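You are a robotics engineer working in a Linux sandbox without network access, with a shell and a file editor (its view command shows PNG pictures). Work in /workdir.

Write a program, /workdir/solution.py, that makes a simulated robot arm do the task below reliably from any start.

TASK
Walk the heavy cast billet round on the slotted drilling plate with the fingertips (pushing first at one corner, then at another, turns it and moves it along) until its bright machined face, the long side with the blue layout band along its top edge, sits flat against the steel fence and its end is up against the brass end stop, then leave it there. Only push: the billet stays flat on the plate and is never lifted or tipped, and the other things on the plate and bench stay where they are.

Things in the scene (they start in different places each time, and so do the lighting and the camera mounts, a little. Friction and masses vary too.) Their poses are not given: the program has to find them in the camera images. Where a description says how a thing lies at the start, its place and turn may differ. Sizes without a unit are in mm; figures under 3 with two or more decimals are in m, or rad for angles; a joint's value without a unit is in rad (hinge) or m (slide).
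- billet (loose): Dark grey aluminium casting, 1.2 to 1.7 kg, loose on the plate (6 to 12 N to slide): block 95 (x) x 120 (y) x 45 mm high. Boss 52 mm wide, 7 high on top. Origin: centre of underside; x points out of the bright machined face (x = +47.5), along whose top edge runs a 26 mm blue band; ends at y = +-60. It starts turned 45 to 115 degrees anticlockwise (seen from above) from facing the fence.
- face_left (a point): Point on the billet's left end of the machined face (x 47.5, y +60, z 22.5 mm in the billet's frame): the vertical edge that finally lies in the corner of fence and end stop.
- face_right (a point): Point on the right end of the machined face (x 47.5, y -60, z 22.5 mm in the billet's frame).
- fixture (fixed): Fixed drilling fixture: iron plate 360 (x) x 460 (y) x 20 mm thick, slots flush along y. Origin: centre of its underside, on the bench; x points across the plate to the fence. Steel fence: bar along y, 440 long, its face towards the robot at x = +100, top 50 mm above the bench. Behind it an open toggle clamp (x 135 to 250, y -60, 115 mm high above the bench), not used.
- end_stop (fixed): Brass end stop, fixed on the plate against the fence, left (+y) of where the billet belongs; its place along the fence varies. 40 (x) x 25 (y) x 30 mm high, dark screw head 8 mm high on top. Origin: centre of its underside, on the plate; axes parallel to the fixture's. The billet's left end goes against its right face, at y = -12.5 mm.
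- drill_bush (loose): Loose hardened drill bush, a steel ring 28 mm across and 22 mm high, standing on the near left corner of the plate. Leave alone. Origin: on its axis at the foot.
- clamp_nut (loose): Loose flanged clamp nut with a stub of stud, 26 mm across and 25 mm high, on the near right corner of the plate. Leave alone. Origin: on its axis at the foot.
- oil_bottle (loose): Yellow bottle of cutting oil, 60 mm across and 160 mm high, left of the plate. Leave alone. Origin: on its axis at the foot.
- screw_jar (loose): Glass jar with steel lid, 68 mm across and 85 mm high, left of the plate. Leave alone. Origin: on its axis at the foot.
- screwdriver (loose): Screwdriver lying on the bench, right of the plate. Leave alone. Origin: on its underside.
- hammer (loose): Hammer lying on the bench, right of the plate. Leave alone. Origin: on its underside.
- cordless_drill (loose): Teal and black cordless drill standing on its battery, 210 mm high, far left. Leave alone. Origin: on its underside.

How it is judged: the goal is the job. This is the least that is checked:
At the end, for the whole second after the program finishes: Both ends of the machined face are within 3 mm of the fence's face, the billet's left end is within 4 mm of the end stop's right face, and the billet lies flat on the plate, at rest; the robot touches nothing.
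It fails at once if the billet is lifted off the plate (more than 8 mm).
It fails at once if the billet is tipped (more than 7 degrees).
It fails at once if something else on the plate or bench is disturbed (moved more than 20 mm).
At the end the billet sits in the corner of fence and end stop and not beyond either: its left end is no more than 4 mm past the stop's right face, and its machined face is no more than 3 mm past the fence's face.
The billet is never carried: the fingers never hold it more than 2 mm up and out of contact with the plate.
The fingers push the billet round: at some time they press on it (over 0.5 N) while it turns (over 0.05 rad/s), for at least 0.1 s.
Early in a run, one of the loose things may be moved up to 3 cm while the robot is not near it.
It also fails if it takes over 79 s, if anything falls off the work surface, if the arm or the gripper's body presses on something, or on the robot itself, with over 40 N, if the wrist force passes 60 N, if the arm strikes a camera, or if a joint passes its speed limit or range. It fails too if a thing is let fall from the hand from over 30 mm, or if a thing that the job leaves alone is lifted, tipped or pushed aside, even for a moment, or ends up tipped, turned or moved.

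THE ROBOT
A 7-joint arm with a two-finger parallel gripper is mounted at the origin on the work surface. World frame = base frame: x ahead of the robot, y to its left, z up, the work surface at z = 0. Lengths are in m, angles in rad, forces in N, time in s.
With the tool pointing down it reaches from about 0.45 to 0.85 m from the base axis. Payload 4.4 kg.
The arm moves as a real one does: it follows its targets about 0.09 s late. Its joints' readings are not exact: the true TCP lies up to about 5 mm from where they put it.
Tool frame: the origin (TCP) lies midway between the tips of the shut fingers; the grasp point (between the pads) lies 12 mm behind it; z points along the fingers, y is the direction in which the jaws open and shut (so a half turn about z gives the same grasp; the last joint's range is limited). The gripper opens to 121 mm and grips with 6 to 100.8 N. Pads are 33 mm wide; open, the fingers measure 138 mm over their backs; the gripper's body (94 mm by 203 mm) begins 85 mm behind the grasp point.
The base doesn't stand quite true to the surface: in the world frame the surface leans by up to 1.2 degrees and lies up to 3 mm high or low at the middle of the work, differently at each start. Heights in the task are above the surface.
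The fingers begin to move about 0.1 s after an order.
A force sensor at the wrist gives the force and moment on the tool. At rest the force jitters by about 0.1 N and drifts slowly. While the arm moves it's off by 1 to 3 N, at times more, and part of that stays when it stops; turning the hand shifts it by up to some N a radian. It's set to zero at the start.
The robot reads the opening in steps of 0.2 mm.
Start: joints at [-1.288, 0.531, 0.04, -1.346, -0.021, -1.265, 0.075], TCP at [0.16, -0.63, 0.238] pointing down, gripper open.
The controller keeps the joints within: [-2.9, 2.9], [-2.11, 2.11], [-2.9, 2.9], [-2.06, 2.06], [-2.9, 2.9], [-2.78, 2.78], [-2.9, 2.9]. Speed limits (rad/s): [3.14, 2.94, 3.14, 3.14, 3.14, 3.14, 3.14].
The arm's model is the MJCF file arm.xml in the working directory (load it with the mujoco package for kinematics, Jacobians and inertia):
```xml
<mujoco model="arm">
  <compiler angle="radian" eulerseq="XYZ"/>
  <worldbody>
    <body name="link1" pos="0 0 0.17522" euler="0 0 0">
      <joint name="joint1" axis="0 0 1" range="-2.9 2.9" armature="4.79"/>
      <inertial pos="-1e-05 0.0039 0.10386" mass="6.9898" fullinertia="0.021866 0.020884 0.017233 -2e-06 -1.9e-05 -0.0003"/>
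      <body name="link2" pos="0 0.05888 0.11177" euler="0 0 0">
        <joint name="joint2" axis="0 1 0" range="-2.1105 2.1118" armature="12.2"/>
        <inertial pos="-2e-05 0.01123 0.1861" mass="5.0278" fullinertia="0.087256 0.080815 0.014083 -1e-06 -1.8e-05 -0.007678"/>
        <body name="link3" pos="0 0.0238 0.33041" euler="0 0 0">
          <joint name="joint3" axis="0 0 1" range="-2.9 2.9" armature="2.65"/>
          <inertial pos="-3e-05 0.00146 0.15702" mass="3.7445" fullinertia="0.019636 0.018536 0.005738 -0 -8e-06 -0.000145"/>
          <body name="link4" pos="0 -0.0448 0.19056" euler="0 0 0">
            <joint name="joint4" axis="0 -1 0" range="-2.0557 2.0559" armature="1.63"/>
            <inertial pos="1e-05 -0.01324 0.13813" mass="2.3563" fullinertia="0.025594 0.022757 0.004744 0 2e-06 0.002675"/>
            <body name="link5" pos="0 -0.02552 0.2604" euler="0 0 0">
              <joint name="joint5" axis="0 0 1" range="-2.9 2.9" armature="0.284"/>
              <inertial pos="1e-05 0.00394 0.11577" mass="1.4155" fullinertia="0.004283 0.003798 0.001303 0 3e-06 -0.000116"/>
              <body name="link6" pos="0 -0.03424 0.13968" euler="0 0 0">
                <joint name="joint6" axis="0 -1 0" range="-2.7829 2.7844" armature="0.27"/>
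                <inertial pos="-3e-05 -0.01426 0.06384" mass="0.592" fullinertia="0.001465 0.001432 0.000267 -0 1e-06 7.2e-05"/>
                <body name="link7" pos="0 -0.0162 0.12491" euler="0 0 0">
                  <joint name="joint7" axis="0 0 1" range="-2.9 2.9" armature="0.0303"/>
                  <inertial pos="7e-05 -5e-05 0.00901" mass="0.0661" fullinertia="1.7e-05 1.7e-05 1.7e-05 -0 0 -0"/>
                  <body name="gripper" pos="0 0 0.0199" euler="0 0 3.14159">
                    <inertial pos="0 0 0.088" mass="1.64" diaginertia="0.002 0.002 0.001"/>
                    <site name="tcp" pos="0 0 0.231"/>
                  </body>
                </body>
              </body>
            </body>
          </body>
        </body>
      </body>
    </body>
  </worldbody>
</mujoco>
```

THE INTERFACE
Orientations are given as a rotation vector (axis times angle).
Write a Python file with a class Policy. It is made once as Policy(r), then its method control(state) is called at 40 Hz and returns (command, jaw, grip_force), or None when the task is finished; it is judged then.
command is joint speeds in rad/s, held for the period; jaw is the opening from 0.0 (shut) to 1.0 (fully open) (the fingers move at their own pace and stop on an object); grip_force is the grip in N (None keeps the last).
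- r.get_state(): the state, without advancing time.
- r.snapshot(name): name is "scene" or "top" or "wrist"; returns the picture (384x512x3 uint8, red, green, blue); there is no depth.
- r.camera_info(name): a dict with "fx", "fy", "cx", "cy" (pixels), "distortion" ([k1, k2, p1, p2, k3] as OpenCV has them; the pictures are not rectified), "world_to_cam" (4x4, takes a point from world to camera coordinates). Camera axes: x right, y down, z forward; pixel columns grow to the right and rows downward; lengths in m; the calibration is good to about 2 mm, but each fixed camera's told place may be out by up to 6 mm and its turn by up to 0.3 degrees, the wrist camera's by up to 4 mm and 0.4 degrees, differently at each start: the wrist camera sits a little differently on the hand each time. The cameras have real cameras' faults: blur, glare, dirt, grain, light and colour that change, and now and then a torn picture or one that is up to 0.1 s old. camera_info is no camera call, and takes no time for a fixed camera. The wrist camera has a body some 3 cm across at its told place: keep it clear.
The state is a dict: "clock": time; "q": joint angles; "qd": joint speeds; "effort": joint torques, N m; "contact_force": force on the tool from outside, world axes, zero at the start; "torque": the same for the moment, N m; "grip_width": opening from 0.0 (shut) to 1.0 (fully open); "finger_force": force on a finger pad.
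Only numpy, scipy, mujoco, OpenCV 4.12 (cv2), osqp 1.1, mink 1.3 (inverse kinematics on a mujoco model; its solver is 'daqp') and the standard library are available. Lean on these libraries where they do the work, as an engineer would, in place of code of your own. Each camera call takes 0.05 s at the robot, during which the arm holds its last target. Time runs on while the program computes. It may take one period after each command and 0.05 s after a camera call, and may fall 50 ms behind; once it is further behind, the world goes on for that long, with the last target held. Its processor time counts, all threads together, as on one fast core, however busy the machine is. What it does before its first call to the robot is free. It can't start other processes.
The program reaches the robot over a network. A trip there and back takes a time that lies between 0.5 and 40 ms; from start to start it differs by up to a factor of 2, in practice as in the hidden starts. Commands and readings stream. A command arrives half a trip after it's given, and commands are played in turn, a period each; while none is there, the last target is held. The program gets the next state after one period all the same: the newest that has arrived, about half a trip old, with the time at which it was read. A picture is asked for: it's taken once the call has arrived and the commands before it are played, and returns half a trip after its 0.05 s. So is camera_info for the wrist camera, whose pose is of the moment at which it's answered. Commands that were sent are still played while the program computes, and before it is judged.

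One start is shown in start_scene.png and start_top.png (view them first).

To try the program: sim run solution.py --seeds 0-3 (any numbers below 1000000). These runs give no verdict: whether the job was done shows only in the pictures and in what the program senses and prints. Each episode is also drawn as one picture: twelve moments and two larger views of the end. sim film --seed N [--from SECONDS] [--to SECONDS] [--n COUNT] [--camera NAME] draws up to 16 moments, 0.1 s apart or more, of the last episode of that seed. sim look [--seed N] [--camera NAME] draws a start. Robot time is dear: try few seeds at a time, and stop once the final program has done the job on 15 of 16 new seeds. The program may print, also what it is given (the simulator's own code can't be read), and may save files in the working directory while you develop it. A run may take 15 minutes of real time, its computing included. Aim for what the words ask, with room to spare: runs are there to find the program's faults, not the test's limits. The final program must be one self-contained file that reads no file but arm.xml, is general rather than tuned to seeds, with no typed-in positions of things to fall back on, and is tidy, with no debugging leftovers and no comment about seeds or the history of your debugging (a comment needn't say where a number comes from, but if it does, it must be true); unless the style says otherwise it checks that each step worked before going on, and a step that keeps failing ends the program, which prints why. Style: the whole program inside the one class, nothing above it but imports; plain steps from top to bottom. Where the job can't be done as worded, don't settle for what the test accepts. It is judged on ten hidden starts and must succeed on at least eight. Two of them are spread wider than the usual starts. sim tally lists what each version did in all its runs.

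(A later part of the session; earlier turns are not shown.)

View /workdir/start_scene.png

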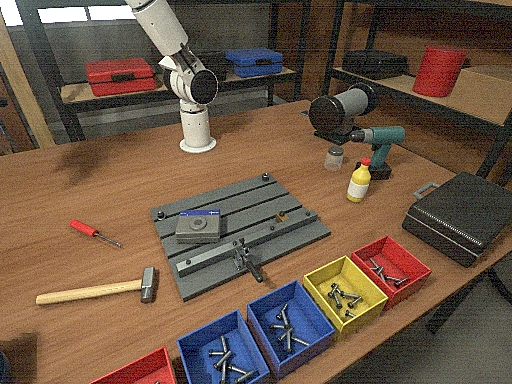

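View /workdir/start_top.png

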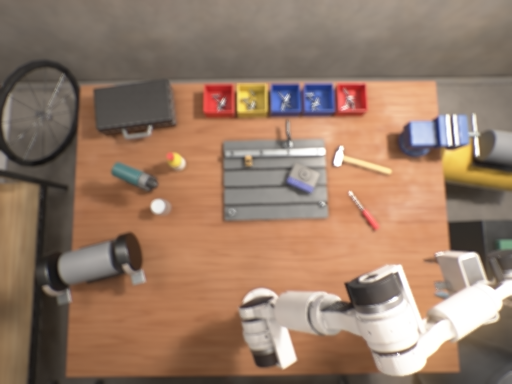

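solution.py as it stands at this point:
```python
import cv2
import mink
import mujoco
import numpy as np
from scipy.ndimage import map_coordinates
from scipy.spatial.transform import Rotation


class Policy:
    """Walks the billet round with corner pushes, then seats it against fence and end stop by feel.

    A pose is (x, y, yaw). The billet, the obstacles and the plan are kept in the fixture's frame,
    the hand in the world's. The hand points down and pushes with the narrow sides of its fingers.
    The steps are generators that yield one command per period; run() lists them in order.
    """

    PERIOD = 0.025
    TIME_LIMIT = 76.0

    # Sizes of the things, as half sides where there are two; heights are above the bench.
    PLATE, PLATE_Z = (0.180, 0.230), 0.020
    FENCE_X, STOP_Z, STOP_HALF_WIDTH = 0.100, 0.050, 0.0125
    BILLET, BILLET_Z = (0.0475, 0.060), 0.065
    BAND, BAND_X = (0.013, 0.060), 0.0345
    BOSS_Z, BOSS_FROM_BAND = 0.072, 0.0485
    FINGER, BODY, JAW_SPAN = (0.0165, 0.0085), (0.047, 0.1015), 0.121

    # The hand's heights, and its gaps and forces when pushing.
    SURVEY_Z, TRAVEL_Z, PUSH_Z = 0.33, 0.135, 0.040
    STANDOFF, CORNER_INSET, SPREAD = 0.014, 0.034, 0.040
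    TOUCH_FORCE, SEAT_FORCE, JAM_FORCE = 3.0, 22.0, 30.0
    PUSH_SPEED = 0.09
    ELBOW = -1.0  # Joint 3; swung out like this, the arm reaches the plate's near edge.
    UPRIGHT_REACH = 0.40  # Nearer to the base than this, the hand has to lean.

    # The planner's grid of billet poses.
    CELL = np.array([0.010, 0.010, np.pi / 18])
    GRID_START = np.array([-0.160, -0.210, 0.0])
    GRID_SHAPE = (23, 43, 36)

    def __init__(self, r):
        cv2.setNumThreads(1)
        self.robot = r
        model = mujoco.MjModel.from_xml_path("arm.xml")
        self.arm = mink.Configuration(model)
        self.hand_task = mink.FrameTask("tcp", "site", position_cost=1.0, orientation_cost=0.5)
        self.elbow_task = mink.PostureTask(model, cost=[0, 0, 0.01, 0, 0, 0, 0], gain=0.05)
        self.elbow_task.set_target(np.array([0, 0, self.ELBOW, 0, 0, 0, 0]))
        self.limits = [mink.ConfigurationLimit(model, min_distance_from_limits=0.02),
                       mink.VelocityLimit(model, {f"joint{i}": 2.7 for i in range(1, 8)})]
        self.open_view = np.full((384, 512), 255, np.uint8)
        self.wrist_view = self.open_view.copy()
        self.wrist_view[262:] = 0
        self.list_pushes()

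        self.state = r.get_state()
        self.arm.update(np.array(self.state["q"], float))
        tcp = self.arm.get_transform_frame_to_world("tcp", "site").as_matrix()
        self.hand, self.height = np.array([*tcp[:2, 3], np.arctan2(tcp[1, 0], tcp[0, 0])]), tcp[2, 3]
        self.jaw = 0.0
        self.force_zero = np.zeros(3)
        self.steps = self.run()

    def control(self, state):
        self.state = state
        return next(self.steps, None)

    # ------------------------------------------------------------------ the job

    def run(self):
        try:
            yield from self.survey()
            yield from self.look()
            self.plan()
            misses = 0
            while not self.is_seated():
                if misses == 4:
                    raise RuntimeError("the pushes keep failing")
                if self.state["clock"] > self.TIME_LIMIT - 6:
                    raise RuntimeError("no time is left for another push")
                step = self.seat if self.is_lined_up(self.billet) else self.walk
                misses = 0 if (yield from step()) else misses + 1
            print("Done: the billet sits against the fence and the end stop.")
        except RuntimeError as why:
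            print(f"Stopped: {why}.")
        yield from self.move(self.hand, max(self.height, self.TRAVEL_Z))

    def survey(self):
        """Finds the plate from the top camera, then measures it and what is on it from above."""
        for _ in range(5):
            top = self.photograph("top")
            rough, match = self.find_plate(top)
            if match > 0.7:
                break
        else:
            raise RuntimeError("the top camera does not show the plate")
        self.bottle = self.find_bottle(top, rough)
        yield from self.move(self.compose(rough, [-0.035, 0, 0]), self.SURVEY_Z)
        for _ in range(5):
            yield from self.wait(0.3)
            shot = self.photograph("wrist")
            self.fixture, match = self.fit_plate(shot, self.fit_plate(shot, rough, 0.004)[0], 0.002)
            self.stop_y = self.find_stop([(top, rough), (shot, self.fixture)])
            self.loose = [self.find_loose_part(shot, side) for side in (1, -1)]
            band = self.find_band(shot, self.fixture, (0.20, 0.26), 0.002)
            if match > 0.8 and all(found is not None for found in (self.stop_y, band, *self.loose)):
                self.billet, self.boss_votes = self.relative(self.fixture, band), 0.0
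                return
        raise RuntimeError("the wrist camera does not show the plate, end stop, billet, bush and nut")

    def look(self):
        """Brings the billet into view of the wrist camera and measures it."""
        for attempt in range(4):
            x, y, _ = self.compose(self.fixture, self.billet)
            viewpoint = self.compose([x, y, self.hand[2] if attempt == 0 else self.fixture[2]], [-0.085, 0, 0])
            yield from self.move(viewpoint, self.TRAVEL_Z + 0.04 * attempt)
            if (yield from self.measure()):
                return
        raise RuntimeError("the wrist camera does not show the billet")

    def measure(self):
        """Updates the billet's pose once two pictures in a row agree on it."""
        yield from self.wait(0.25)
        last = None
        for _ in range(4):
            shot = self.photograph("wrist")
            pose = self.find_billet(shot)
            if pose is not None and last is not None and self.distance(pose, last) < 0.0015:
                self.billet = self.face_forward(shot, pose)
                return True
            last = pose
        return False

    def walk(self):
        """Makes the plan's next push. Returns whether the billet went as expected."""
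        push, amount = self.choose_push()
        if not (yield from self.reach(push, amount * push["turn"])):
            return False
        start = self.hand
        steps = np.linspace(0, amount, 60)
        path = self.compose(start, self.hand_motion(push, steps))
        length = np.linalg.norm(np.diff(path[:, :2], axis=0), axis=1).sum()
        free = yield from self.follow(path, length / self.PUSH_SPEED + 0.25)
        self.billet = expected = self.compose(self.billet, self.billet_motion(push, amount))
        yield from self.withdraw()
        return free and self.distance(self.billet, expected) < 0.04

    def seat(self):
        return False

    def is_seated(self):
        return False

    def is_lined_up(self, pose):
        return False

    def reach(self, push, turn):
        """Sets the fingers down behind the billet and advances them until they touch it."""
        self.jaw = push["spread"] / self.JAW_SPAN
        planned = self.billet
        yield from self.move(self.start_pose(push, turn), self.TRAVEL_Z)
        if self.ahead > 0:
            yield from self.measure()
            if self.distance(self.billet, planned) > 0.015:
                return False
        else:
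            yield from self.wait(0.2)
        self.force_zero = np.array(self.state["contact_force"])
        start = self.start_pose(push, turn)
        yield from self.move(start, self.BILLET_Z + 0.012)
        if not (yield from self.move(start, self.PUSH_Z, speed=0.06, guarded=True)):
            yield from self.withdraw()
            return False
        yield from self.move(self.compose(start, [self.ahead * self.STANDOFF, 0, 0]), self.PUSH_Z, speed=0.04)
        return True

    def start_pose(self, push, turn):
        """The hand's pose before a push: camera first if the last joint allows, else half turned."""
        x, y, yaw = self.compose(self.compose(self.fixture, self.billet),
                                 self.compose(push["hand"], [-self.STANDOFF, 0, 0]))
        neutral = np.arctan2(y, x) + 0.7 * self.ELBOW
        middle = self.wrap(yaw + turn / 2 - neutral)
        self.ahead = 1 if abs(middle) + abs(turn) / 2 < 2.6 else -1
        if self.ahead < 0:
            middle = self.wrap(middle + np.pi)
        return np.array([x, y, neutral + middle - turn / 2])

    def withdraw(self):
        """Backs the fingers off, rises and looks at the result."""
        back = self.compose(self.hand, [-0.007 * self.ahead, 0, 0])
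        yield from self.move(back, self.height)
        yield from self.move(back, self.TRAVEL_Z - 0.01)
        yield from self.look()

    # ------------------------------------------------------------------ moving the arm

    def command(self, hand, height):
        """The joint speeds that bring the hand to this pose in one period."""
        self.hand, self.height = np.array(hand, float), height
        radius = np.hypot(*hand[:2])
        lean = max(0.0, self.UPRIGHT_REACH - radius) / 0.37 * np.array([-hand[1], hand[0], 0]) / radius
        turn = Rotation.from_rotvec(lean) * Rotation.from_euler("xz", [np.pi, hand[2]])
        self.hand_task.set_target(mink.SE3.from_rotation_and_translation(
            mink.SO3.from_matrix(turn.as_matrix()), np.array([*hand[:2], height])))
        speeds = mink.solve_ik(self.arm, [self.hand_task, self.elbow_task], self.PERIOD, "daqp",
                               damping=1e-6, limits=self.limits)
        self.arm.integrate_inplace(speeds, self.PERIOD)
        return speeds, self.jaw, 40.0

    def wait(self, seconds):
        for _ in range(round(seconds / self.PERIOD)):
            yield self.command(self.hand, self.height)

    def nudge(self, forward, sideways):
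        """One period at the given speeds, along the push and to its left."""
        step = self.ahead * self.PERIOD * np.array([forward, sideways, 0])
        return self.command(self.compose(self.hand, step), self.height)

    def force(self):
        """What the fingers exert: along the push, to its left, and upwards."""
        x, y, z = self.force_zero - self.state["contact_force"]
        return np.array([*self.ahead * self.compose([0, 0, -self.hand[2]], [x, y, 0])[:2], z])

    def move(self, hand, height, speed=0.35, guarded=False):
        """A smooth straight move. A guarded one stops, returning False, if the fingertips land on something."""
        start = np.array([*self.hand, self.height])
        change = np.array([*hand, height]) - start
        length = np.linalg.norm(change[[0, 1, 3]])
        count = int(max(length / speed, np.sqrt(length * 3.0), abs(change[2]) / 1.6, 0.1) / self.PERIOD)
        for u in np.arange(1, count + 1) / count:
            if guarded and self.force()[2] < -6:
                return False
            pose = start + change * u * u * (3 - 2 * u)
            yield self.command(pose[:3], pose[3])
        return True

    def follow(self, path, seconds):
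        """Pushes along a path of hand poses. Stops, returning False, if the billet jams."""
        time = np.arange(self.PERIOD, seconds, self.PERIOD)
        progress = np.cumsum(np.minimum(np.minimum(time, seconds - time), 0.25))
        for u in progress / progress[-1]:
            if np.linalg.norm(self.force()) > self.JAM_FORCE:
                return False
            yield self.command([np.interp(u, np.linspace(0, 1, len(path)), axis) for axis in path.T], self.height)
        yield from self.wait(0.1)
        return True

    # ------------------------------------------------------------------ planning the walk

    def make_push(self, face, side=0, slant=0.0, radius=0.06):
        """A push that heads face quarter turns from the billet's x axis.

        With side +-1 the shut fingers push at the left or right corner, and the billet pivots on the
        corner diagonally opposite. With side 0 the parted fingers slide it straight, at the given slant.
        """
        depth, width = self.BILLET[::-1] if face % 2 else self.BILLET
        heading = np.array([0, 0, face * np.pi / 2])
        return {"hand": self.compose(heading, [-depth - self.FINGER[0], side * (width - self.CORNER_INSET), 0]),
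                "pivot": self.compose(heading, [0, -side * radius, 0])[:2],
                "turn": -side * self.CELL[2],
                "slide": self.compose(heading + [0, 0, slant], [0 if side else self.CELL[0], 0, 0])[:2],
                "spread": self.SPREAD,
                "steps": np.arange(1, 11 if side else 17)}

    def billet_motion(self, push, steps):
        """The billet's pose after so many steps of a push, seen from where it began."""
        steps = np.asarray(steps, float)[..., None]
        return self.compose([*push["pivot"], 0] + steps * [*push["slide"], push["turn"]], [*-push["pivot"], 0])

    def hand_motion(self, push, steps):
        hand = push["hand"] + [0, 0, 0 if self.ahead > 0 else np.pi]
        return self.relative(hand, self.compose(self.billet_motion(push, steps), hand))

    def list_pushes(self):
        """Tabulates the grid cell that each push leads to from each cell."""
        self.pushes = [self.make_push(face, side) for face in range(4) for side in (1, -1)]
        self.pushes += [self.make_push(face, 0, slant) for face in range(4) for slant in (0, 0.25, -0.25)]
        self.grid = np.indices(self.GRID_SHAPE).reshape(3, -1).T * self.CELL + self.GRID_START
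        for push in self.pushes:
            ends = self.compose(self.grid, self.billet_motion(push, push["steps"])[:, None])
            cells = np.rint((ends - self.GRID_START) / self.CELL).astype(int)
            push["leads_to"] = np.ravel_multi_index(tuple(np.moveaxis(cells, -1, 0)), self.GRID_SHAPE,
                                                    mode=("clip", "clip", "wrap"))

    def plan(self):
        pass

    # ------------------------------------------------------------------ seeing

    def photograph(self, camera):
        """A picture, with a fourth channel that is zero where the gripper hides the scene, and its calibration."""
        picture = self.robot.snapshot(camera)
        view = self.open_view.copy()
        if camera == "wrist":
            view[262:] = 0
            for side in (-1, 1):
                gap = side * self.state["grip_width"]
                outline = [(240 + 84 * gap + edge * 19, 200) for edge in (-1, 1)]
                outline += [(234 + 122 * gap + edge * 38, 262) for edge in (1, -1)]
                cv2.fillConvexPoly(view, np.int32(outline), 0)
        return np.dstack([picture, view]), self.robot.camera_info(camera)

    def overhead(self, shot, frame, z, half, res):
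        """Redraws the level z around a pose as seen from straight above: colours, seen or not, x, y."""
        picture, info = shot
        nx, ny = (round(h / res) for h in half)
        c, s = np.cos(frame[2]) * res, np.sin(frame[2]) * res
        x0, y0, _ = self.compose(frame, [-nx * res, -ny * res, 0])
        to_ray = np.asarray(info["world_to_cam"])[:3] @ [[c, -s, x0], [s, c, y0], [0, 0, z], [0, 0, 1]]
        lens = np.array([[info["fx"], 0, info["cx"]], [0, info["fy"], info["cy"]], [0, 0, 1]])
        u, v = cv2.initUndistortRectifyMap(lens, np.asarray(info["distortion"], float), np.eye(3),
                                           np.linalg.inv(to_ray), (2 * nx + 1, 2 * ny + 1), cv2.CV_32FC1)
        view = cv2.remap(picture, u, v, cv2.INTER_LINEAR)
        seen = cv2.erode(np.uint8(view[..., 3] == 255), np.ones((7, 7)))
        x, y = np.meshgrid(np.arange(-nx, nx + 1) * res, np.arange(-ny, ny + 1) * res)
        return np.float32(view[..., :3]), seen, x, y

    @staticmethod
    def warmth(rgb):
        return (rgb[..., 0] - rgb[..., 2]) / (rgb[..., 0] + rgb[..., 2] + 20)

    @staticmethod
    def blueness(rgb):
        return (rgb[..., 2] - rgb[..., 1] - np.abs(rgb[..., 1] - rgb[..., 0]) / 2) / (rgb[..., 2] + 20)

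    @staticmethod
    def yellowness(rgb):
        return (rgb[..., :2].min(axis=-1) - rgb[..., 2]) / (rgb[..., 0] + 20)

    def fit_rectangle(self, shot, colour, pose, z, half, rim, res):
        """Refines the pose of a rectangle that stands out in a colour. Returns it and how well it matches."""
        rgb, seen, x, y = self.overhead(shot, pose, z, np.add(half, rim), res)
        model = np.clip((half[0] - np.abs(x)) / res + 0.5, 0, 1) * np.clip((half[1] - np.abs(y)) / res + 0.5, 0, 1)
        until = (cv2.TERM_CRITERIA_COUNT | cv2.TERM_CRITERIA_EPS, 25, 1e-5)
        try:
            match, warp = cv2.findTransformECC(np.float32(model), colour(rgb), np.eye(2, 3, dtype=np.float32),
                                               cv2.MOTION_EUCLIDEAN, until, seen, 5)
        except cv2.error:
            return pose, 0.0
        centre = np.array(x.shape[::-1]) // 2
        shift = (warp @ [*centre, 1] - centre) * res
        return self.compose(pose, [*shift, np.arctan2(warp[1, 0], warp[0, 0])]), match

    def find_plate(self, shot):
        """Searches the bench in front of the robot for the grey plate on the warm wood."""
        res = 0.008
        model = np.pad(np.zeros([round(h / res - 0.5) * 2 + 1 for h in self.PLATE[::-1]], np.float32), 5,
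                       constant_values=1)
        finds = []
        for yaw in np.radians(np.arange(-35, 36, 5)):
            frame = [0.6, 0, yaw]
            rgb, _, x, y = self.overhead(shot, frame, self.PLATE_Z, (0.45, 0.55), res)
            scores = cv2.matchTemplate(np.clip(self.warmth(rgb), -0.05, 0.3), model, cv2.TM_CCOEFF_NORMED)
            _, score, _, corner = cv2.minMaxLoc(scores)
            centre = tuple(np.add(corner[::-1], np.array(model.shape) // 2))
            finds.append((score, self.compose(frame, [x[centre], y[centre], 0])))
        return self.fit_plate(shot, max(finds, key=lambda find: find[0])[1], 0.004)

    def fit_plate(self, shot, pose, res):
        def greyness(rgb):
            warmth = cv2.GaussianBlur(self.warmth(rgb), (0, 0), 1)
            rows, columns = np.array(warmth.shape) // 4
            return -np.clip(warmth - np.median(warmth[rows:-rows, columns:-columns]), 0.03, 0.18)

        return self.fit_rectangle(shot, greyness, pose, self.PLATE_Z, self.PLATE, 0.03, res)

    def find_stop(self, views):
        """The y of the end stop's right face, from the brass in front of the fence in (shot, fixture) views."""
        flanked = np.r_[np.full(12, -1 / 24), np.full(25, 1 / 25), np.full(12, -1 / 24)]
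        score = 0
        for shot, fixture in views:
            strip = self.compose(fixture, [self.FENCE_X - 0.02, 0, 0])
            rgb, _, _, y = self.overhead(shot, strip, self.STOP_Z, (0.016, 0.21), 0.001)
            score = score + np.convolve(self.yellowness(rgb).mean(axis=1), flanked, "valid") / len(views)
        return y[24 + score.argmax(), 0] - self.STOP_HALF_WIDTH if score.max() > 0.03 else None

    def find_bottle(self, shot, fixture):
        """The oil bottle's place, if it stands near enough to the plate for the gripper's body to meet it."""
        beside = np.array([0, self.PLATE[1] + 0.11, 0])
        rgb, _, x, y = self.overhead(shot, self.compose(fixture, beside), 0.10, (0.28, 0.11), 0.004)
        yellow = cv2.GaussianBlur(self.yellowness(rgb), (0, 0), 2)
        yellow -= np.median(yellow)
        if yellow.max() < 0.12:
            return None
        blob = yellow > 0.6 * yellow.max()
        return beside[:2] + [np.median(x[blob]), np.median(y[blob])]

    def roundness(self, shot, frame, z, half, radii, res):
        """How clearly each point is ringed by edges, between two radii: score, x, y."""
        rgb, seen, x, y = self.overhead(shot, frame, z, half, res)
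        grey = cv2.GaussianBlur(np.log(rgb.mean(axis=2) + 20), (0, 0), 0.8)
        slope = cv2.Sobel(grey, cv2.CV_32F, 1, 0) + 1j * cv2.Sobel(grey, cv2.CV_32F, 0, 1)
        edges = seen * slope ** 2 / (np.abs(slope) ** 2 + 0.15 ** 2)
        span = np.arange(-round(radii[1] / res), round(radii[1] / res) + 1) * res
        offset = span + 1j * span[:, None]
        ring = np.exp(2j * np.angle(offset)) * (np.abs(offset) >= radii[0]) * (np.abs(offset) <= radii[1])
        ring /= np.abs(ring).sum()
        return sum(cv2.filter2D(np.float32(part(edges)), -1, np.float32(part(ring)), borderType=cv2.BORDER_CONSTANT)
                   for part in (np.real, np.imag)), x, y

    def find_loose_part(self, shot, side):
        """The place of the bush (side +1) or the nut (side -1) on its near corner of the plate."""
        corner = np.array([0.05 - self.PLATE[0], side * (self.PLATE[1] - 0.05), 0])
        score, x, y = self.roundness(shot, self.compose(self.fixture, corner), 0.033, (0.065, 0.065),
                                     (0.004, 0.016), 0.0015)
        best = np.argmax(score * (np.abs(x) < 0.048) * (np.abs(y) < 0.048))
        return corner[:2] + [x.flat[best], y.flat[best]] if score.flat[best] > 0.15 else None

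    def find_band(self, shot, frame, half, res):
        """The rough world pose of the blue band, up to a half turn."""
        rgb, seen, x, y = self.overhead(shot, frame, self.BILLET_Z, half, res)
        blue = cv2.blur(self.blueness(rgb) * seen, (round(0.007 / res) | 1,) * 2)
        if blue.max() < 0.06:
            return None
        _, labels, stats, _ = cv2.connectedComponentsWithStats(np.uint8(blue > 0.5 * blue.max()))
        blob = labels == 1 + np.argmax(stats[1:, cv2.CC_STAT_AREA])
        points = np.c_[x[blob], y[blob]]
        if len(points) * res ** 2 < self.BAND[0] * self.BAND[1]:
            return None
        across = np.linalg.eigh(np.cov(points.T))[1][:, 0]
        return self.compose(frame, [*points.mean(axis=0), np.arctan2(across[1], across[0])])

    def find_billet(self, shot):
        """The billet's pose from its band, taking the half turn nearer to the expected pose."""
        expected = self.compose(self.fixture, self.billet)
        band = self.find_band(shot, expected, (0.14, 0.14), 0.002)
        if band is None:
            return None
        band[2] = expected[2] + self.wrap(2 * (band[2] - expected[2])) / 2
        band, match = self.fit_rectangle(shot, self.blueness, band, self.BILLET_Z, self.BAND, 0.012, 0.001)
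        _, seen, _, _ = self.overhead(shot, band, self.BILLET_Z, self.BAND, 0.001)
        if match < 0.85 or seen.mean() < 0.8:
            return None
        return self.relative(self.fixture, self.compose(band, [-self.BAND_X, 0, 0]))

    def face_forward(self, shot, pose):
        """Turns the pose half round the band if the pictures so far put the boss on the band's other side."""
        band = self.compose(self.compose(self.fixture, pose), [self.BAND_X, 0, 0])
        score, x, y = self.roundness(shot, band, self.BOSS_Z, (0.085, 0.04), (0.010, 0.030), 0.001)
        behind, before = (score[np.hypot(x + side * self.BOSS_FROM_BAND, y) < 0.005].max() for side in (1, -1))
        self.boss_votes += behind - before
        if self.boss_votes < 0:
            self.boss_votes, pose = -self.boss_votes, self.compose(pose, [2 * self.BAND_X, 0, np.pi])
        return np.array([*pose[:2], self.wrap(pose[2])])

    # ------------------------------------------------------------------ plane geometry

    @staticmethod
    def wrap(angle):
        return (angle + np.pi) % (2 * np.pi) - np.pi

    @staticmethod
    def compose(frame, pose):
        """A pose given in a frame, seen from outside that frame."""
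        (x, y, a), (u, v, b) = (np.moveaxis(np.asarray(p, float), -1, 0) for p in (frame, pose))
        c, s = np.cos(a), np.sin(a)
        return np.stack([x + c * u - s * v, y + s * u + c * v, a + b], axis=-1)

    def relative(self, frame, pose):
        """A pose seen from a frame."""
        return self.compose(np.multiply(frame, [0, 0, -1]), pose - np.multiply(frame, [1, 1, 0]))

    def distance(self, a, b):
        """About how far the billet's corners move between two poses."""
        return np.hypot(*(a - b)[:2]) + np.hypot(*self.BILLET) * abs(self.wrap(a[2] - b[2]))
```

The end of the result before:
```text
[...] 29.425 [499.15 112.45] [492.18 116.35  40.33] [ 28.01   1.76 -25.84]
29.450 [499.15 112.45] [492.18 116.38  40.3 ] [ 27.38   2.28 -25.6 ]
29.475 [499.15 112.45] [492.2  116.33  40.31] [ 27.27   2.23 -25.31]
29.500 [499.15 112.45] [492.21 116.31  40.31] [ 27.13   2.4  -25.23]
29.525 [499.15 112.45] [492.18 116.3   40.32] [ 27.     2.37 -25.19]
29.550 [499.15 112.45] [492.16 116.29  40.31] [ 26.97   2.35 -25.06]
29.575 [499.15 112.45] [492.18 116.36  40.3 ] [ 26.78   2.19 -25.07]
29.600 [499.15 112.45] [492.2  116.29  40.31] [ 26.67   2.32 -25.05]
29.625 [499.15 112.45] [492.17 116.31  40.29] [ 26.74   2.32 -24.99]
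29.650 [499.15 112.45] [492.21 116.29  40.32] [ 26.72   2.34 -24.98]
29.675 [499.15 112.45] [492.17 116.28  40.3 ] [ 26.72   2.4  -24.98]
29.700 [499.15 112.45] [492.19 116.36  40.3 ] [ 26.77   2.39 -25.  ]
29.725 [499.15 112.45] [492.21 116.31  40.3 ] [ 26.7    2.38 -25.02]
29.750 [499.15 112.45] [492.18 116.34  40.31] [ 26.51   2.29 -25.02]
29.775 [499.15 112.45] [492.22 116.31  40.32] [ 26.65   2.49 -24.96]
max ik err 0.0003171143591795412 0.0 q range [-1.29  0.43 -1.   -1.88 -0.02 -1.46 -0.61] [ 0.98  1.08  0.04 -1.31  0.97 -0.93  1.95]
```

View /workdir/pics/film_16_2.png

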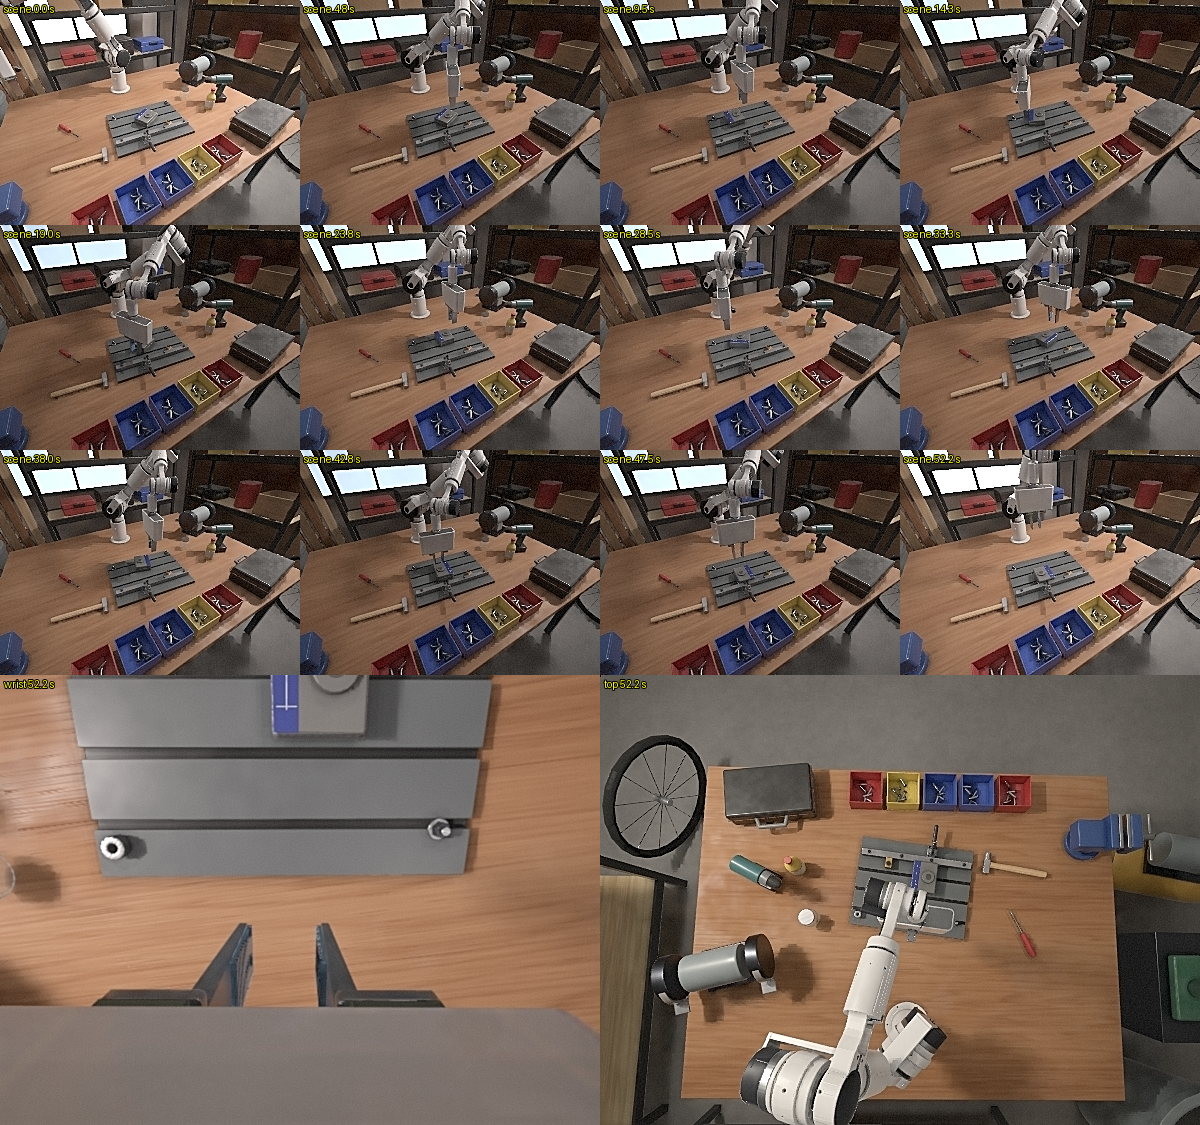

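```bash
cd /workdir; python - <<'EOF'
s=open('solution.py').read()
see=s[s.index('    # ------------------------------------------------------------------ seeing'):]
head='''import cv2
import mink
import mujoco
import numpy as np
from scipy.ndimage import map_coordinates
from scipy.spatial.transform import Rotation


class Policy:
    """Walks the billet round with corner pushes, then seats it against fence and end stop by feel.

    A pose is (x, y, yaw). The billet, the obstacles and the plan are kept in the fixture's frame,
    the hand in the world's. The hand points down and pushes with the narrow sides of its fingertips.
    The steps are generators that yield one command per period; run() takes them in order.
    """

    PERIOD = 0.025
    LAST_PUSH_TIME = 72.5

    # Sizes of the things: pairs are half sides, heights are above the bench.
    PLATE, PLATE_Z = (0.180, 0.230), 0.020
    FENCE_X, STOP, STOP_Z = 0.100, (0.020, 0.0125), 0.050
    BILLET, BILLET_Z = (0.0475, 0.060), 0.065
    BAND, BAND_X = (0.013, 0.060), 0.0345
    BOSS_Z, BOSS_FROM_BAND = 0.072, 0.0485
    FINGERS, BODY, JAW_SPAN = (0.0165, 0.030), (0.047, 0.1015), 0.121

    # How the hand pushes.
    SURVEY_Z, TRAVEL_Z, PUSH_Z = 0.33, 0.135, 0.040
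    SPREAD, STANDOFF = 0.040, 0.014
    PUSH_SPEED, CREEP_SPEED = 0.08, 0.012
    SEAT_FORCE, JAM_FORCE = 18.0, 22.0
    ELBOW = -1.0  # Joint 3: with the elbow swung out, the arm reaches the plate's near edge.
    UPRIGHT_REACH = 0.40  # Nearer to the base than this, the hand has to lean.

    # The planner's grid of billet poses, and its costs in seconds.
    CELL = np.array([0.010, 0.010, np.pi / 18])
    GRID_START = np.array([-0.160, -0.210, 0.0])
    GRID_SHAPE = (23, 43, 36)
    PUSH_COST, HOPELESS = 5.0, 300.0

    def __init__(self, r):
        cv2.setNumThreads(1)
        self.robot = r
        model = mujoco.MjModel.from_xml_path("arm.xml")
        self.arm, self.sensed_arm = mink.Configuration(model), mink.Configuration(model)
        self.hand_task = mink.FrameTask("tcp", "site", position_cost=1.0, orientation_cost=0.5)
        self.elbow_task = mink.PostureTask(model, cost=[0, 0, 0.01, 0, 0, 0, 0], gain=0.05)
        self.elbow_task.set_target(np.array([0, 0, self.ELBOW, 0, 0, 0, 0]))
        self.limits = [mink.ConfigurationLimit(model, min_distance_from_limits=0.02),
                       mink.VelocityLimit(model, {f"joint{i}": 2.7 for i in range(1, 8)})]
        self.list_pushes()

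        self.state = r.get_state()
        self.arm.update(np.array(self.state["q"], float))
        self.hand, self.height = self.sensed_hand()
        self.jaw = 0.0
        self.ahead = 1  # +1 while the hand pushes with its camera side, -1 with the other.
        self.force_zero = np.zeros(3)
        self.camera_shift, self.shift_weight = np.zeros(3), 0.3
        self.boss_votes = 0.0
        self.has_turned = False
        self.steps = self.run()

    def control(self, state):
        self.state = state
        return next(self.steps, None)

    # ------------------------------------------------------------------ the job

    def run(self):
        try:
            yield from self.survey()
            yield from self.look()
            failures = 0
            while failures < 4:
                push, amount = self.choose_push()
                if push is not None:
                    failures = 0 if (yield from self.walk(push, amount)) else failures + 1
                elif (yield from self.seat()):
                    print("Done: the billet sits against the fence and the end stop.")
                    return
                else:
                    failures += 1
            raise RuntimeError("four tries in a row have failed")
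        except RuntimeError as why:
            print(f"Stopped: {why}.")

    def survey(self):
        """Finds the plate with the top camera, then measures it and what is on it with the wrist camera."""
        for _ in range(6):
            top = self.photograph("top")
            rough, match = self.find_plate(top)
            if match > 0.7:
                break
        else:
            raise RuntimeError("the top camera does not show the plate")
        self.bottle = self.find_bottle(top, rough)
        for offset in ((0, 0), (-0.03, 0.03), (-0.03, -0.03), (-0.06, 0), (0.02, 0)):
            yield from self.move(self.compose(rough, np.add([-0.035, 0, 0], [*offset, 0])), self.SURVEY_Z)
            yield from self.wait(0.3)
            shots = [self.photograph("wrist") for _ in range(2)]
            other, _ = self.fit_plate(shots[0], self.fit_plate(shots[0], rough, 0.004)[0], 0.002)
            self.fixture, match = self.fit_plate(shots[1], other, 0.002)
            band = self.find_band(shots[1], self.fixture, (0.20, 0.26), 0.002)
            if match < 0.8 or self.distance(self.fixture, other) > 0.001 or band is None:
                continue
            self.survey_yaw = self.hand[2]
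            self.billet = self.relative(self.fixture, self.compose(band, [-self.BAND_X, 0, 0]))
            self.billet = self.face_forward(shots[1], self.billet)
            self.stop_y = self.find_stop([(top, rough), (shots[1], self.fixture)])
            self.loose = [self.find_loose_part(shots[1], side) for side in (1, -1)]
            if all(found is not None for found in (self.stop_y, *self.loose)):
                self.cost_to_go = None
                return
        raise RuntimeError("the wrist camera does not show the plate, billet, end stop, bush and nut")

    def walk(self, push, amount):
        """Makes one push of the plan. Returns whether the billet went where it should."""
        if not (yield from self.reach(push, amount * push["turn"])):
            return False
        start, grip = self.billet, self.grip(push)
        length = amount * push["stride"]
        gone = speed = 0.0
        while gone < length and np.linalg.norm(self.force()) < self.JAM_FORCE:
            speed = min(self.PUSH_SPEED, speed + 0.3 * self.PERIOD, np.sqrt(0.6 * (length - gone)))
            gone = min(length, gone + speed * self.PERIOD)
            yield self.carry_on(self.compose(start, self.motion(push, gone / push["stride"])), grip)
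        yield from self.wait(0.15 if gone == length else 0)
        expected = self.compose(start, self.motion(push, amount))
        yield from self.withdraw()
        self.has_turned |= abs(self.wrap(self.billet[2] - start[2])) > 0.08
        if self.distance(self.billet, expected) > 0.025:
            print("The billet jammed or strayed in a push.")
            return False
        return True

    def seat(self):
        """Presses the billet to the fence, along it to the stop, and to the fence again. Returns whether it sits."""
        for axis, spread, drag in ((0, self.SPREAD, 0.0), (1, self.SPREAD, 0.002), (0, 0.0, 0.001)):
            if not (yield from self.press(axis, spread, drag)):
                return False
        error = np.abs(self.billet - self.corner())
        if error[:2].max() > 0.006 or error[2] > 0.025:
            print("The camera does not show the billet in the corner.")
            return False
        return True

    def press(self, axis, spread, drag):
        """Squares the billet and slides it along x or y, dragging a little towards the corner, until it is stopped.

        Returns whether it was stopped where the fence or the end stop is.
        """
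        push = dict(self.make_push(axis), spread=spread)
        if not (yield from self.reach(push, 0.0)):
            return False
        start, grip = self.billet, self.grip(push)
        along, across = np.eye(3)[[axis, 1 - axis]]
        gap = (self.corner() - start)[axis]
        gone = speed = 0.0
        while gone < gap + 0.025 and self.force()[0] < self.SEAT_FORCE:
            speed = min(self.PUSH_SPEED, speed + 0.3 * self.PERIOD,
                        max(self.CREEP_SPEED, np.sqrt(0.3 * max(0.0, gap - 0.003 - gone))))
            gone += speed * self.PERIOD
            squared = min(1.0, gone / np.clip(gap, 0.005, 0.025))
            yield self.carry_on(start + gone * along + squared * (drag * across - [0, 0, start[2]]), grip)
        yield from self.wait(0.2)
        stopped = self.force()[0] > 0.7 * self.SEAT_FORCE
        felt = self.relative(self.fixture, self.compose(self.sensed_hand()[0], self.relative(grip, np.zeros(3))))
        self.billet = felt
        yield from self.withdraw()
        if not stopped or abs(felt - self.corner())[axis] > 0.008:
            print(f"The billet did not come to rest at the {('fence', 'end stop')[axis]}.")
            return False
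        return True

    def reach(self, push, turn):
        """Sets the fingertips down behind the billet and brings them up to it. Returns whether that worked."""
        if self.state["clock"] > self.LAST_PUSH_TIME:
            raise RuntimeError("no time is left for another push")
        self.jaw = push["spread"] / self.JAW_SPAN
        planned = self.billet
        yield from self.move(self.landing(push, turn), self.TRAVEL_Z)
        yield from self.wait(0.25)
        if self.ahead > 0 and self.measure(same_place=True):
            if self.distance(self.billet, planned) > 0.012 or self.cost_to_go is None:
                print("Something has moved since the push was planned.")
                return False
        landing = self.landing(push, turn)
        self.force_zero = np.array(self.state["contact_force"])
        yield from self.move(landing, self.BILLET_Z + 0.012)
        if not (yield from self.move(landing, self.PUSH_Z, speed=0.06, guarded=True)):
            print("The fingertips landed on something.")
            yield from self.move(landing, self.TRAVEL_Z)
            yield from self.look()
            return False
        yield from self.move(self.compose(landing, [self.ahead * self.STANDOFF, 0, 0]), self.PUSH_Z, speed=0.04)
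        return True

    def withdraw(self):
        """Backs the fingertips off the billet, rises and looks at the result."""
        x, y, _ = self.sensed_hand()[0]
        back = self.compose([x, y, self.hand[2]], [-0.006 * self.ahead, 0, 0])
        yield from self.move(back, self.PUSH_Z, speed=0.035)
        yield from self.move(back, self.TRAVEL_Z - 0.005)
        yield from self.look()

    def look(self):
        """Brings the billet into view of the wrist camera, from higher up if need be, and measures it."""
        for attempt in range(4):
            x, y, _ = self.compose(self.fixture, self.billet)
            viewpoint = self.compose([x, y, self.hand[2] if attempt < 2 else self.fixture[2]], [-0.085, 0, 0])
            yield from self.move(viewpoint, self.TRAVEL_Z + 0.05 * attempt)
            yield from self.wait(0.25)
            if self.measure():
                return
        raise RuntimeError("the wrist camera does not show the billet")

    # ------------------------------------------------------------------ moving the arm

    def command(self, hand, height):
        """The joint speeds that bring the hand to this pose in one period."""
        self.hand, self.height = np.array(hand, float), height
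        radius = np.hypot(*hand[:2])
        lean = max(0.0, self.UPRIGHT_REACH - radius) / 0.37 * np.array([-hand[1], hand[0], 0]) / radius
        turn = Rotation.from_rotvec(lean) * Rotation.from_euler("xz", [np.pi, hand[2]])
        self.hand_task.set_target(mink.SE3.from_rotation_and_translation(
            mink.SO3.from_matrix(turn.as_matrix()), np.array([*hand[:2], height])))
        speeds = mink.solve_ik(self.arm, [self.hand_task, self.elbow_task], self.PERIOD, "daqp",
                               damping=1e-6, limits=self.limits)
        self.arm.integrate_inplace(speeds, self.PERIOD)
        return speeds, self.jaw, 40.0

    def wait(self, seconds):
        for _ in range(round(seconds / self.PERIOD)):
            yield self.command(self.hand, self.height)

    def move(self, hand, height, speed=0.35, guarded=False):
        """A smooth straight move. A guarded one stops, returning False, if the fingertips press down on something."""
        start = np.array([*self.hand, self.height])
        change = np.array([*hand, height]) - start
        length = np.linalg.norm(change[[0, 1, 3]])
        count = int(max(length / speed, np.sqrt(length * 3.0), abs(change[2]) / 1.6, 0.1) / self.PERIOD)
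        for u in np.arange(1, count + 1) / count:
            if guarded and self.force()[2] < -7:
                return False
            pose = start + change * u * u * (3 - 2 * u)
            yield self.command(pose[:3], pose[3])
        return True

    def carry_on(self, billet, grip):
        """One period of a push towards this billet pose. The hand yields so as not to lift it or bear down on it."""
        self.billet = billet
        hand = self.compose(self.compose(self.fixture, billet), grip)
        hand[2] = self.hand[2] + self.wrap(hand[2] - self.hand[2])
        upwards = self.force()[2]
        height = self.height - 0.0008 * self.PERIOD * (upwards - np.clip(upwards, -2, 2))
        return self.command(hand, np.clip(height, self.PUSH_Z - 0.005, self.PUSH_Z + 0.006))

    def grip(self, push):
        """The hand's pose in the billet's frame during a push."""
        return push["hand"] + [0, 0, 0 if self.ahead > 0 else np.pi]

    def landing(self, push, turn):
        """The hand's pose before a push: camera first if the last joint has room for the turn, else half turned."""
        x, y, yaw = self.compose(self.compose(self.fixture, self.billet), push["landing"])
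        neutral = np.arctan2(y, x) + 0.7 * self.ELBOW
        middle = self.wrap(yaw + turn / 2 - neutral)
        self.ahead = 1 if abs(middle) + abs(turn) / 2 < 2.6 else -1
        if self.ahead < 0:
            middle = self.wrap(middle + np.pi)
        return np.array([x, y, neutral + middle - turn / 2])

    def sensed_hand(self):
        """The hand's pose and height from the joint readings; under load they differ from the commanded ones."""
        self.sensed_arm.update(np.array(self.state["q"], float))
        tcp = self.sensed_arm.get_transform_frame_to_world("tcp", "site").as_matrix()
        return np.array([*tcp[:2, 3], np.arctan2(tcp[1, 0], tcp[0, 0])]), tcp[2, 3]

    def force(self):
        """What the fingers exert: along the push, to its left, and upwards."""
        x, y, z = self.force_zero - self.state["contact_force"]
        return np.array([*self.ahead * self.compose([0, 0, -self.hand[2]], [x, y, 0])[:2], z])

    # ------------------------------------------------------------------ planning the walk

    def make_push(self, face, radius=0.0, slant=0.0):
        """A push that heads so many quarter turns (face) from the billet's x axis, in steps of one grid cell.

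        With a radius, one fingertip pushes at a corner while the other steadies the face, and the billet
        swings round a point that far to its left (to its right if negative). Without, it slides straight.
        """
        depth, width = self.BILLET[::-1] if face % 2 else self.BILLET
        heading = np.array([0, 0, face * np.pi / 2])
        offset = -np.sign(radius) * (width - self.FINGERS[1] - 0.004) - depth * np.tan(slant)
        hand = self.compose(heading, [-depth - self.FINGERS[0], offset, 0])
        pivot = self.compose(heading, [0, radius, 0])[:2]
        stride = np.hypot(*hand[:2] - pivot) * self.CELL[2] if radius else self.CELL[0]
        return {"hand": hand, "landing": self.compose(hand, [-self.STANDOFF, 0, 0]), "spread": self.SPREAD,
                "pivot": pivot, "turn": np.sign(radius) * self.CELL[2], "stride": stride,
                "slide": self.compose(heading + [0, 0, slant], [0 if radius else self.CELL[0], 0, 0])[:2],
                "steps": np.arange(1, 1 + (min(10, int(0.22 / stride)) if radius else 15))}

    def motion(self, push, steps):
        """The billet's pose after so many steps of a push, seen from where it began."""
        steps = np.asarray(steps, float)[..., None]
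        return self.compose([*push["pivot"], 0] + steps * [*push["slide"], push["turn"]], [*-push["pivot"], 0])

    def list_pushes(self):
        """Lists the kinds of push, and the cell that each step of each leads to from every cell of the grid."""
        self.pushes = [self.make_push(face, radius) for face in range(4) for radius in (0.065, -0.065, 0.14, -0.14)]
        self.pushes += [self.make_push(face, slant=slant) for face in range(4) for slant in (0, 0.25, -0.25)]
        self.grid = np.indices(self.GRID_SHAPE).reshape(3, -1).T * self.CELL + self.GRID_START
        for push in self.pushes:
            ends = self.compose(self.grid, self.motion(push, push["steps"])[:, None])
            cells = np.rint((ends - self.GRID_START) / self.CELL).astype(int)
            push["leads_to"] = np.ravel_multi_index(tuple(np.moveaxis(cells, -1, 0)), self.GRID_SHAPE,
                                                    mode=("clip", "clip", "wrap"))

    def corner(self):
        """The billet's pose when the job is done."""
        return np.array([self.FENCE_X - self.BILLET[0], self.stop_y - self.BILLET[1], 0.0])

    def room(self, poses, half, overhang):
        """The gap from boxes on the plate to the fence, stop, bush and nut, or to an overhang past the plate's ends."""
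        x, y = self.extent(poses, half)
        stop = [self.FENCE_X - 0.025, self.stop_y + self.STOP[1]]
        return np.min([self.FENCE_X - poses[..., 0] - x,
                       self.PLATE[1] + overhang - np.abs(poses[..., 1]) - y,
                       self.box_distance(poses, half, stop) - 0.020,
                       *(self.box_distance(poses, half, part) - 0.022 for part in self.loose)], axis=0)

    @staticmethod
    def risk(gap):
        """The cost of passing something with this gap."""
        return 12 * np.clip((0.022 - gap) / 0.016, 0, 3) ** 2 + 100 * (gap < 0.002)

    def billet_risk(self, poses):
        near_edge = poses[..., 0] - self.extent(poses, self.BILLET)[0] + self.PLATE[0]
        return self.risk(np.minimum(self.room(poses, self.BILLET, 0.025), near_edge + 0.030))

    def hand_risk(self, poses, hand):
        """The risk to the fingers and the gripper's body at this pose in the billet's frame."""
        hands = self.compose(poses, hand)
        base = self.relative(self.fixture, np.zeros(3))
        radius = np.hypot(hands[..., 0] - base[0], hands[..., 1] - base[1])
        gap = np.minimum(self.room(hands, self.FINGERS, 0.040), (radius - 0.31) / 3)
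        if self.bottle is not None:
            gap = np.minimum(gap, self.box_distance(hands, self.BODY, self.bottle) - 0.040)
        return self.risk(gap)

    def seating_cost(self, poses):
        """The cost of going over to seat() at these billet poses."""
        corner, askew = self.corner(), np.abs(self.wrap(poses[..., 2]))
        to_stop = self.stop_y - poses[..., 1] - self.extent(poses, self.BILLET)[1]
        beside_stop = (poses[..., 0] > corner[0] - self.STOP[0]) & (to_stop > -0.008)
        at_fence = poses * [0, 1, 0] + [corner[0] - 0.02, 0, 0]
        return (np.abs(corner - poses)[..., :2].sum(axis=-1) / self.PUSH_SPEED + 60 * askew ** 2
                + self.HOPELESS * (askew > 0.23) + self.risk(to_stop + 0.002) * ~beside_stop
                + self.hand_risk(poses, self.make_push(0)["landing"])
                + self.hand_risk(at_fence, self.make_push(1)["landing"]))

    def push_costs(self, push, steps, landing_risk, step_risks):
        """The costs of ending a push after each of its steps."""
        duration = (steps * push["stride"] / self.PUSH_SPEED).reshape(-1, *[1] * np.ndim(landing_risk))
        return 0.35 * np.cumsum(step_risks, axis=0) + (self.PUSH_COST + landing_risk) + duration.astype(np.float32)

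    def plan(self):
        """Works out the least cost of finishing from every cell of the grid, by value iteration."""
        billet_risk, costs = self.billet_risk(self.grid), []
        for push in self.pushes:
            step_risks = np.float32(billet_risk + self.hand_risk(self.grid, push["hand"]))[push["leads_to"]]
            landing_risk = np.float32(self.hand_risk(self.grid, push["landing"]))
            costs.append(self.push_costs(push, push["steps"], landing_risk, step_risks))
        value = np.float32(np.minimum(self.seating_cost(self.grid), self.HOPELESS))
        for _ in range(4):
            for push, cost in zip(self.pushes, costs):
                value = np.minimum(value, (cost + value[push["leads_to"]]).min(axis=0))
        self.cost_to_go = np.pad(value.reshape(self.GRID_SHAPE), ((0, 0), (0, 0), (0, 1)), mode="wrap")

    def choose_push(self):
        """The best next push and its number of steps, or (None, 0) when the billet is ready for seating."""
        if self.cost_to_go is None:
            self.plan()
        ready = self.seating_cost(self.billet)
        options = [(ready, None, 0)] if self.has_turned else []
        for push in self.pushes:
            steps = push["steps"]
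            if push["turn"]:
                steps = steps - self.wrap(self.billet[2] / push["turn"] * 2 * np.pi) / (2 * np.pi)
            elif not self.has_turned and ready < self.HOPELESS:
                continue
            ends = self.compose(self.billet, self.motion(push, steps))
            cells = (np.c_[ends[:, :2], ends[:, 2] % (2 * np.pi)] - self.GRID_START) / self.CELL
            rest = np.minimum(map_coordinates(self.cost_to_go, cells.T, order=1, mode="nearest"),
                              self.seating_cost(ends))
            total = rest + self.push_costs(push, steps, self.hand_risk(self.billet, push["landing"]),
                                           self.billet_risk(ends) + self.hand_risk(ends, push["hand"]))
            options.append((total.min(), push, steps[total.argmin()]))
        self.planned_cost, push, amount = min(options, key=lambda option: option[0])
        if self.planned_cost >= self.HOPELESS:
            raise RuntimeError("no clear way leads the billet to the corner")
        return push, amount

'''
see=see.replace('''    def photograph(self, camera):''','''    def measure(self, same_place=False):
        """Updates the billet's pose once two wrist pictures in a row agree on it. Returns whether they did."""
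        last = None
        for _ in range(4):
            shot = self.photograph("wrist")
            pose = self.find_billet(shot)
            if pose is not None and last is not None and self.distance(pose, last) < 0.0015:
                break
            last = pose
        else:
            return False
        before, self.billet = self.billet, self.face_forward(shot, pose)
        self.watch_loose_parts(shot)
        if same_place and self.distance(self.billet, before) < 0.012 and abs(self.wrap(pose[2] - before[2])) < 0.015:
            self.calibrate(before)
        self.view_yaw = self.hand[2]
        return True

    def calibrate(self, before):
        """Learns how far the wrist camera is off its told place, from one billet pose seen at two turns of the hand."""
        drift = self.compose(self.fixture, self.billet) - self.compose(self.fixture, before)
        swing = np.exp(1j * self.hand[2]) - np.exp(1j * self.view_yaw)
        self.shift_weight += abs(swing) ** 2
        error = np.conj(swing) * complex(*drift[:2]) / self.shift_weight
        error = np.array([error.real, error.imag, 0])
        self.camera_shift += error
        billet = self.compose(self.fixture, self.billet) - self.compose([0, 0, self.hand[2]], error) * [1, 1, 0]
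        self.fixture = self.fixture - self.compose([0, 0, self.survey_yaw], error) * [1, 1, 0]
        self.billet = self.relative(self.fixture, billet)

    def watch_loose_parts(self, shot):
        """Adds an obstacle, and drops the plan, if the bush or the nut shows clearly in a new place."""
        for side in (1, -1):
            part = self.find_loose_part(shot, side, 0.25)
            if part is not None and np.linalg.norm(self.loose - part, axis=1).min() > 0.012:
                self.loose.append(part)
                self.cost_to_go = None

    def photograph(self, camera):''')
a=see.index('        picture = self.robot.snapshot(camera)'); b=see.index('    def overhead')
see=see[:a]+'''        picture, info = self.robot.snapshot(camera), dict(self.robot.camera_info(camera))
        view = np.full(picture.shape[:2], 255, np.uint8)
        if camera == "wrist":
            view[262:] = 0
            for gap in np.array([-1, 1]) * self.state["grip_width"]:
                outline = [(240 + 84 * gap + edge * 19, 200) for edge in (-1, 1)]
                outline += [(234 + 122 * gap + edge * 38, 262) for edge in (1, -1)]
                cv2.fillConvexPoly(view, np.int32(outline), 0)
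            shift = np.eye(4)
            shift[:2, 3] = self.compose([0, 0, self.hand[2]], self.camera_shift)[:2]
            info["world_to_cam"] = info["world_to_cam"] @ shift
        return np.dstack([picture, view]), info

'''+see[b:]
see=see.replace('self.STOP_HALF_WIDTH','self.STOP[1]').replace('[self.FENCE_X - 0.02, 0, 0]','[self.FENCE_X - self.STOP[0], 0, 0]')
see=see.replace('def find_loose_part(self, shot, side):','def find_loose_part(self, shot, side, least=0.15):').replace('score.flat[best] > 0.15','score.flat[best] > least')
see+='''
    @staticmethod
    def extent(poses, half):
        """How far turned boxes reach from their centres along x and along y."""
        c, s = np.abs(np.cos(poses[..., 2])), np.abs(np.sin(poses[..., 2]))
        return c * half[0] + s * half[1], s * half[0] + c * half[1]

    @staticmethod
    def box_distance(poses, half, point):
        """The distance from turned boxes to a point; zero if it is inside."""
        c, s = np.cos(poses[..., 2]), np.sin(poses[..., 2])
        x, y = point[0] - poses[..., 0], point[1] - poses[..., 1]
        return np.hypot(np.maximum(np.abs(c * x + s * y) - half[0], 0), np.maximum(np.abs(c * y - s * x) - half[1], 0))
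'''
open('solution.py','w').write(head+see)
EOF
cat > dev/plantest.py <<'EOF'
import sys,time,numpy as np
sys.path.insert(0,'.'); from solution import Policy
np.set_printoptions(precision=1,suppress=True,linewidth=160)
class R:
    def get_state(s): return dict(q=[-1.288,0.531,0.04,-1.346,-0.021,-1.265,0.075],clock=0)
t=time.process_time(); P=Policy(R()); print('init',time.process_time()-t)
rng=np.random.default_rng(int(sys.argv[1])); N=[];bad=0;G=[]
mm=lambda p: np.array([p[0]*1e3,p[1]*1e3,np.degrees(P.wrap(p[2]))])
for sc in range(12):
    P.fixture=np.array([rng.uniform(.48,.62),rng.uniform(-.13,.16),rng.uniform(-.16,.16)]); P.stop_y=rng.uniform(.04,.12)
    P.loose=[np.array([rng.uniform(-.16,-.125),rng.uniform(.18,.215)]),np.array([rng.uniform(-.155,-.115),-rng.uniform(.175,.205)])]
    P.bottle=np.array([rng.uniform(-.15,.1),rng.uniform(.3,.45)])
    t=time.process_time(); P.plan(); tp=time.process_time()-t
    for k in range(40):
        while 1:
            b=np.array([rng.uniform(-.115,.03),rng.uniform(-.16,.16),rng.uniform(-np.pi,np.pi)])
            if P.room(b,P.BILLET,0)>0.004 and b[0]-P.extent(b,P.BILLET)[0]>-.178: break
        P.billet=b; P.has_turned=False; n=0; T=0; g=[1,1]; c0=None
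        try:
            while n<12:
                t=time.process_time(); p,a=P.choose_push(); tc=time.process_time()-t
                c0=c0 or P.planned_cost
                if p is None: break
                path=P.compose(P.billet,P.motion(p,np.linspace(0,a,30)))
                g[0]=min(g[0],P.room(path[3:],P.BILLET,.05).min()); g[1]=min(g[1],P.room(P.compose(path,p['hand']),P.FINGERS,.05).min(),P.room(P.compose(path[0],p['landing']),P.FINGERS,.05))
                P.billet=path[-1]+rng.normal(size=3)*[.002,.002,.01]; P.billet[2]=P.wrap(P.billet[2]); P.has_turned|=bool(p['turn']); n+=1; T+=5.3+a*p['stride']/.08
        except RuntimeError as e: n=99
        N.append((n,T)); G.append(g)
        if n>5 or min(g)<0.005: print('hard',n,mm(b),'fix',mm(P.fixture),'stop %.0f'%(P.stop_y*1e3),'gaps',np.array(g)*1e3,'cost',c0,'start gap %.0f'%(P.room(b,P.BILLET,.05)*1e3))
N=np.array(N); print('plan',tp,'choose',tc,np.bincount(N[:,0].astype(int).clip(0,13)),'time pct',np.percentile(N[:,1],[50,90,99]),'gaps',np.percentile(np.array(G)*1e3,[1,10,50],axis=0).T)
EOF
python dev/plantest.py 0
```

```text
init 0.3950859739999999
hard 7 [  11.5  147.3 -167.7] fix [ 529.5 -126.5    7.9] stop 59 gaps [-4.9  9.4] cost 74.36799802958932 start gap 7
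hard 2 [ 15.9  29.4 146.1] fix [531.7 115.7  -9.1] stop 111 gaps [17.3  3.4] cost 35.49848477518047 start gap 11
hard 4 [ 22.5 137.7 -28.2] fix [525.9 140.7   6.6] stop 71 gaps [4.7 9. ] cost 83.23119084151261 start gap 4
hard 3 [ -89.1 -102.4  163.4] fix [525.9 140.7   6.6] stop 71 gaps [ 5.  13.6] cost 29.192900735695584 start gap 4
hard 1 [ 28.5  18.4 -21.4] fix [559.3  -8.9  -4.1] stop 81 gaps [ 1.9 84.4] cost 48.94253820608597 start gap 5
hard 2 [ 12.8 138.7  51. ] fix [606.6  22.3  -2. ] stop 69 gaps [ 4.3 14.4] cost 34.08074186636668 start gap 5
hard 3 [ 15.8 129.8  58.5] fix [619.8 -53.6   5.4] stop 45 gaps [ 3.4 24.1] cost 37.79139105434301 start gap 8
hard 6 [-36.  146.2  71.6] fix [531.  106.6  -6.9] stop 120 gaps [1.8 7.1] cost 93.45756417733756 start gap 25
plan 0.666792491999999 choose 0.020544706000002577 [  0 171 232  62  11   2   1   1] time pct [13.5 20.  27.4] gaps [[ 4.6 13.1 27.8]
 [ 7.1 13.4 27.4]]
```

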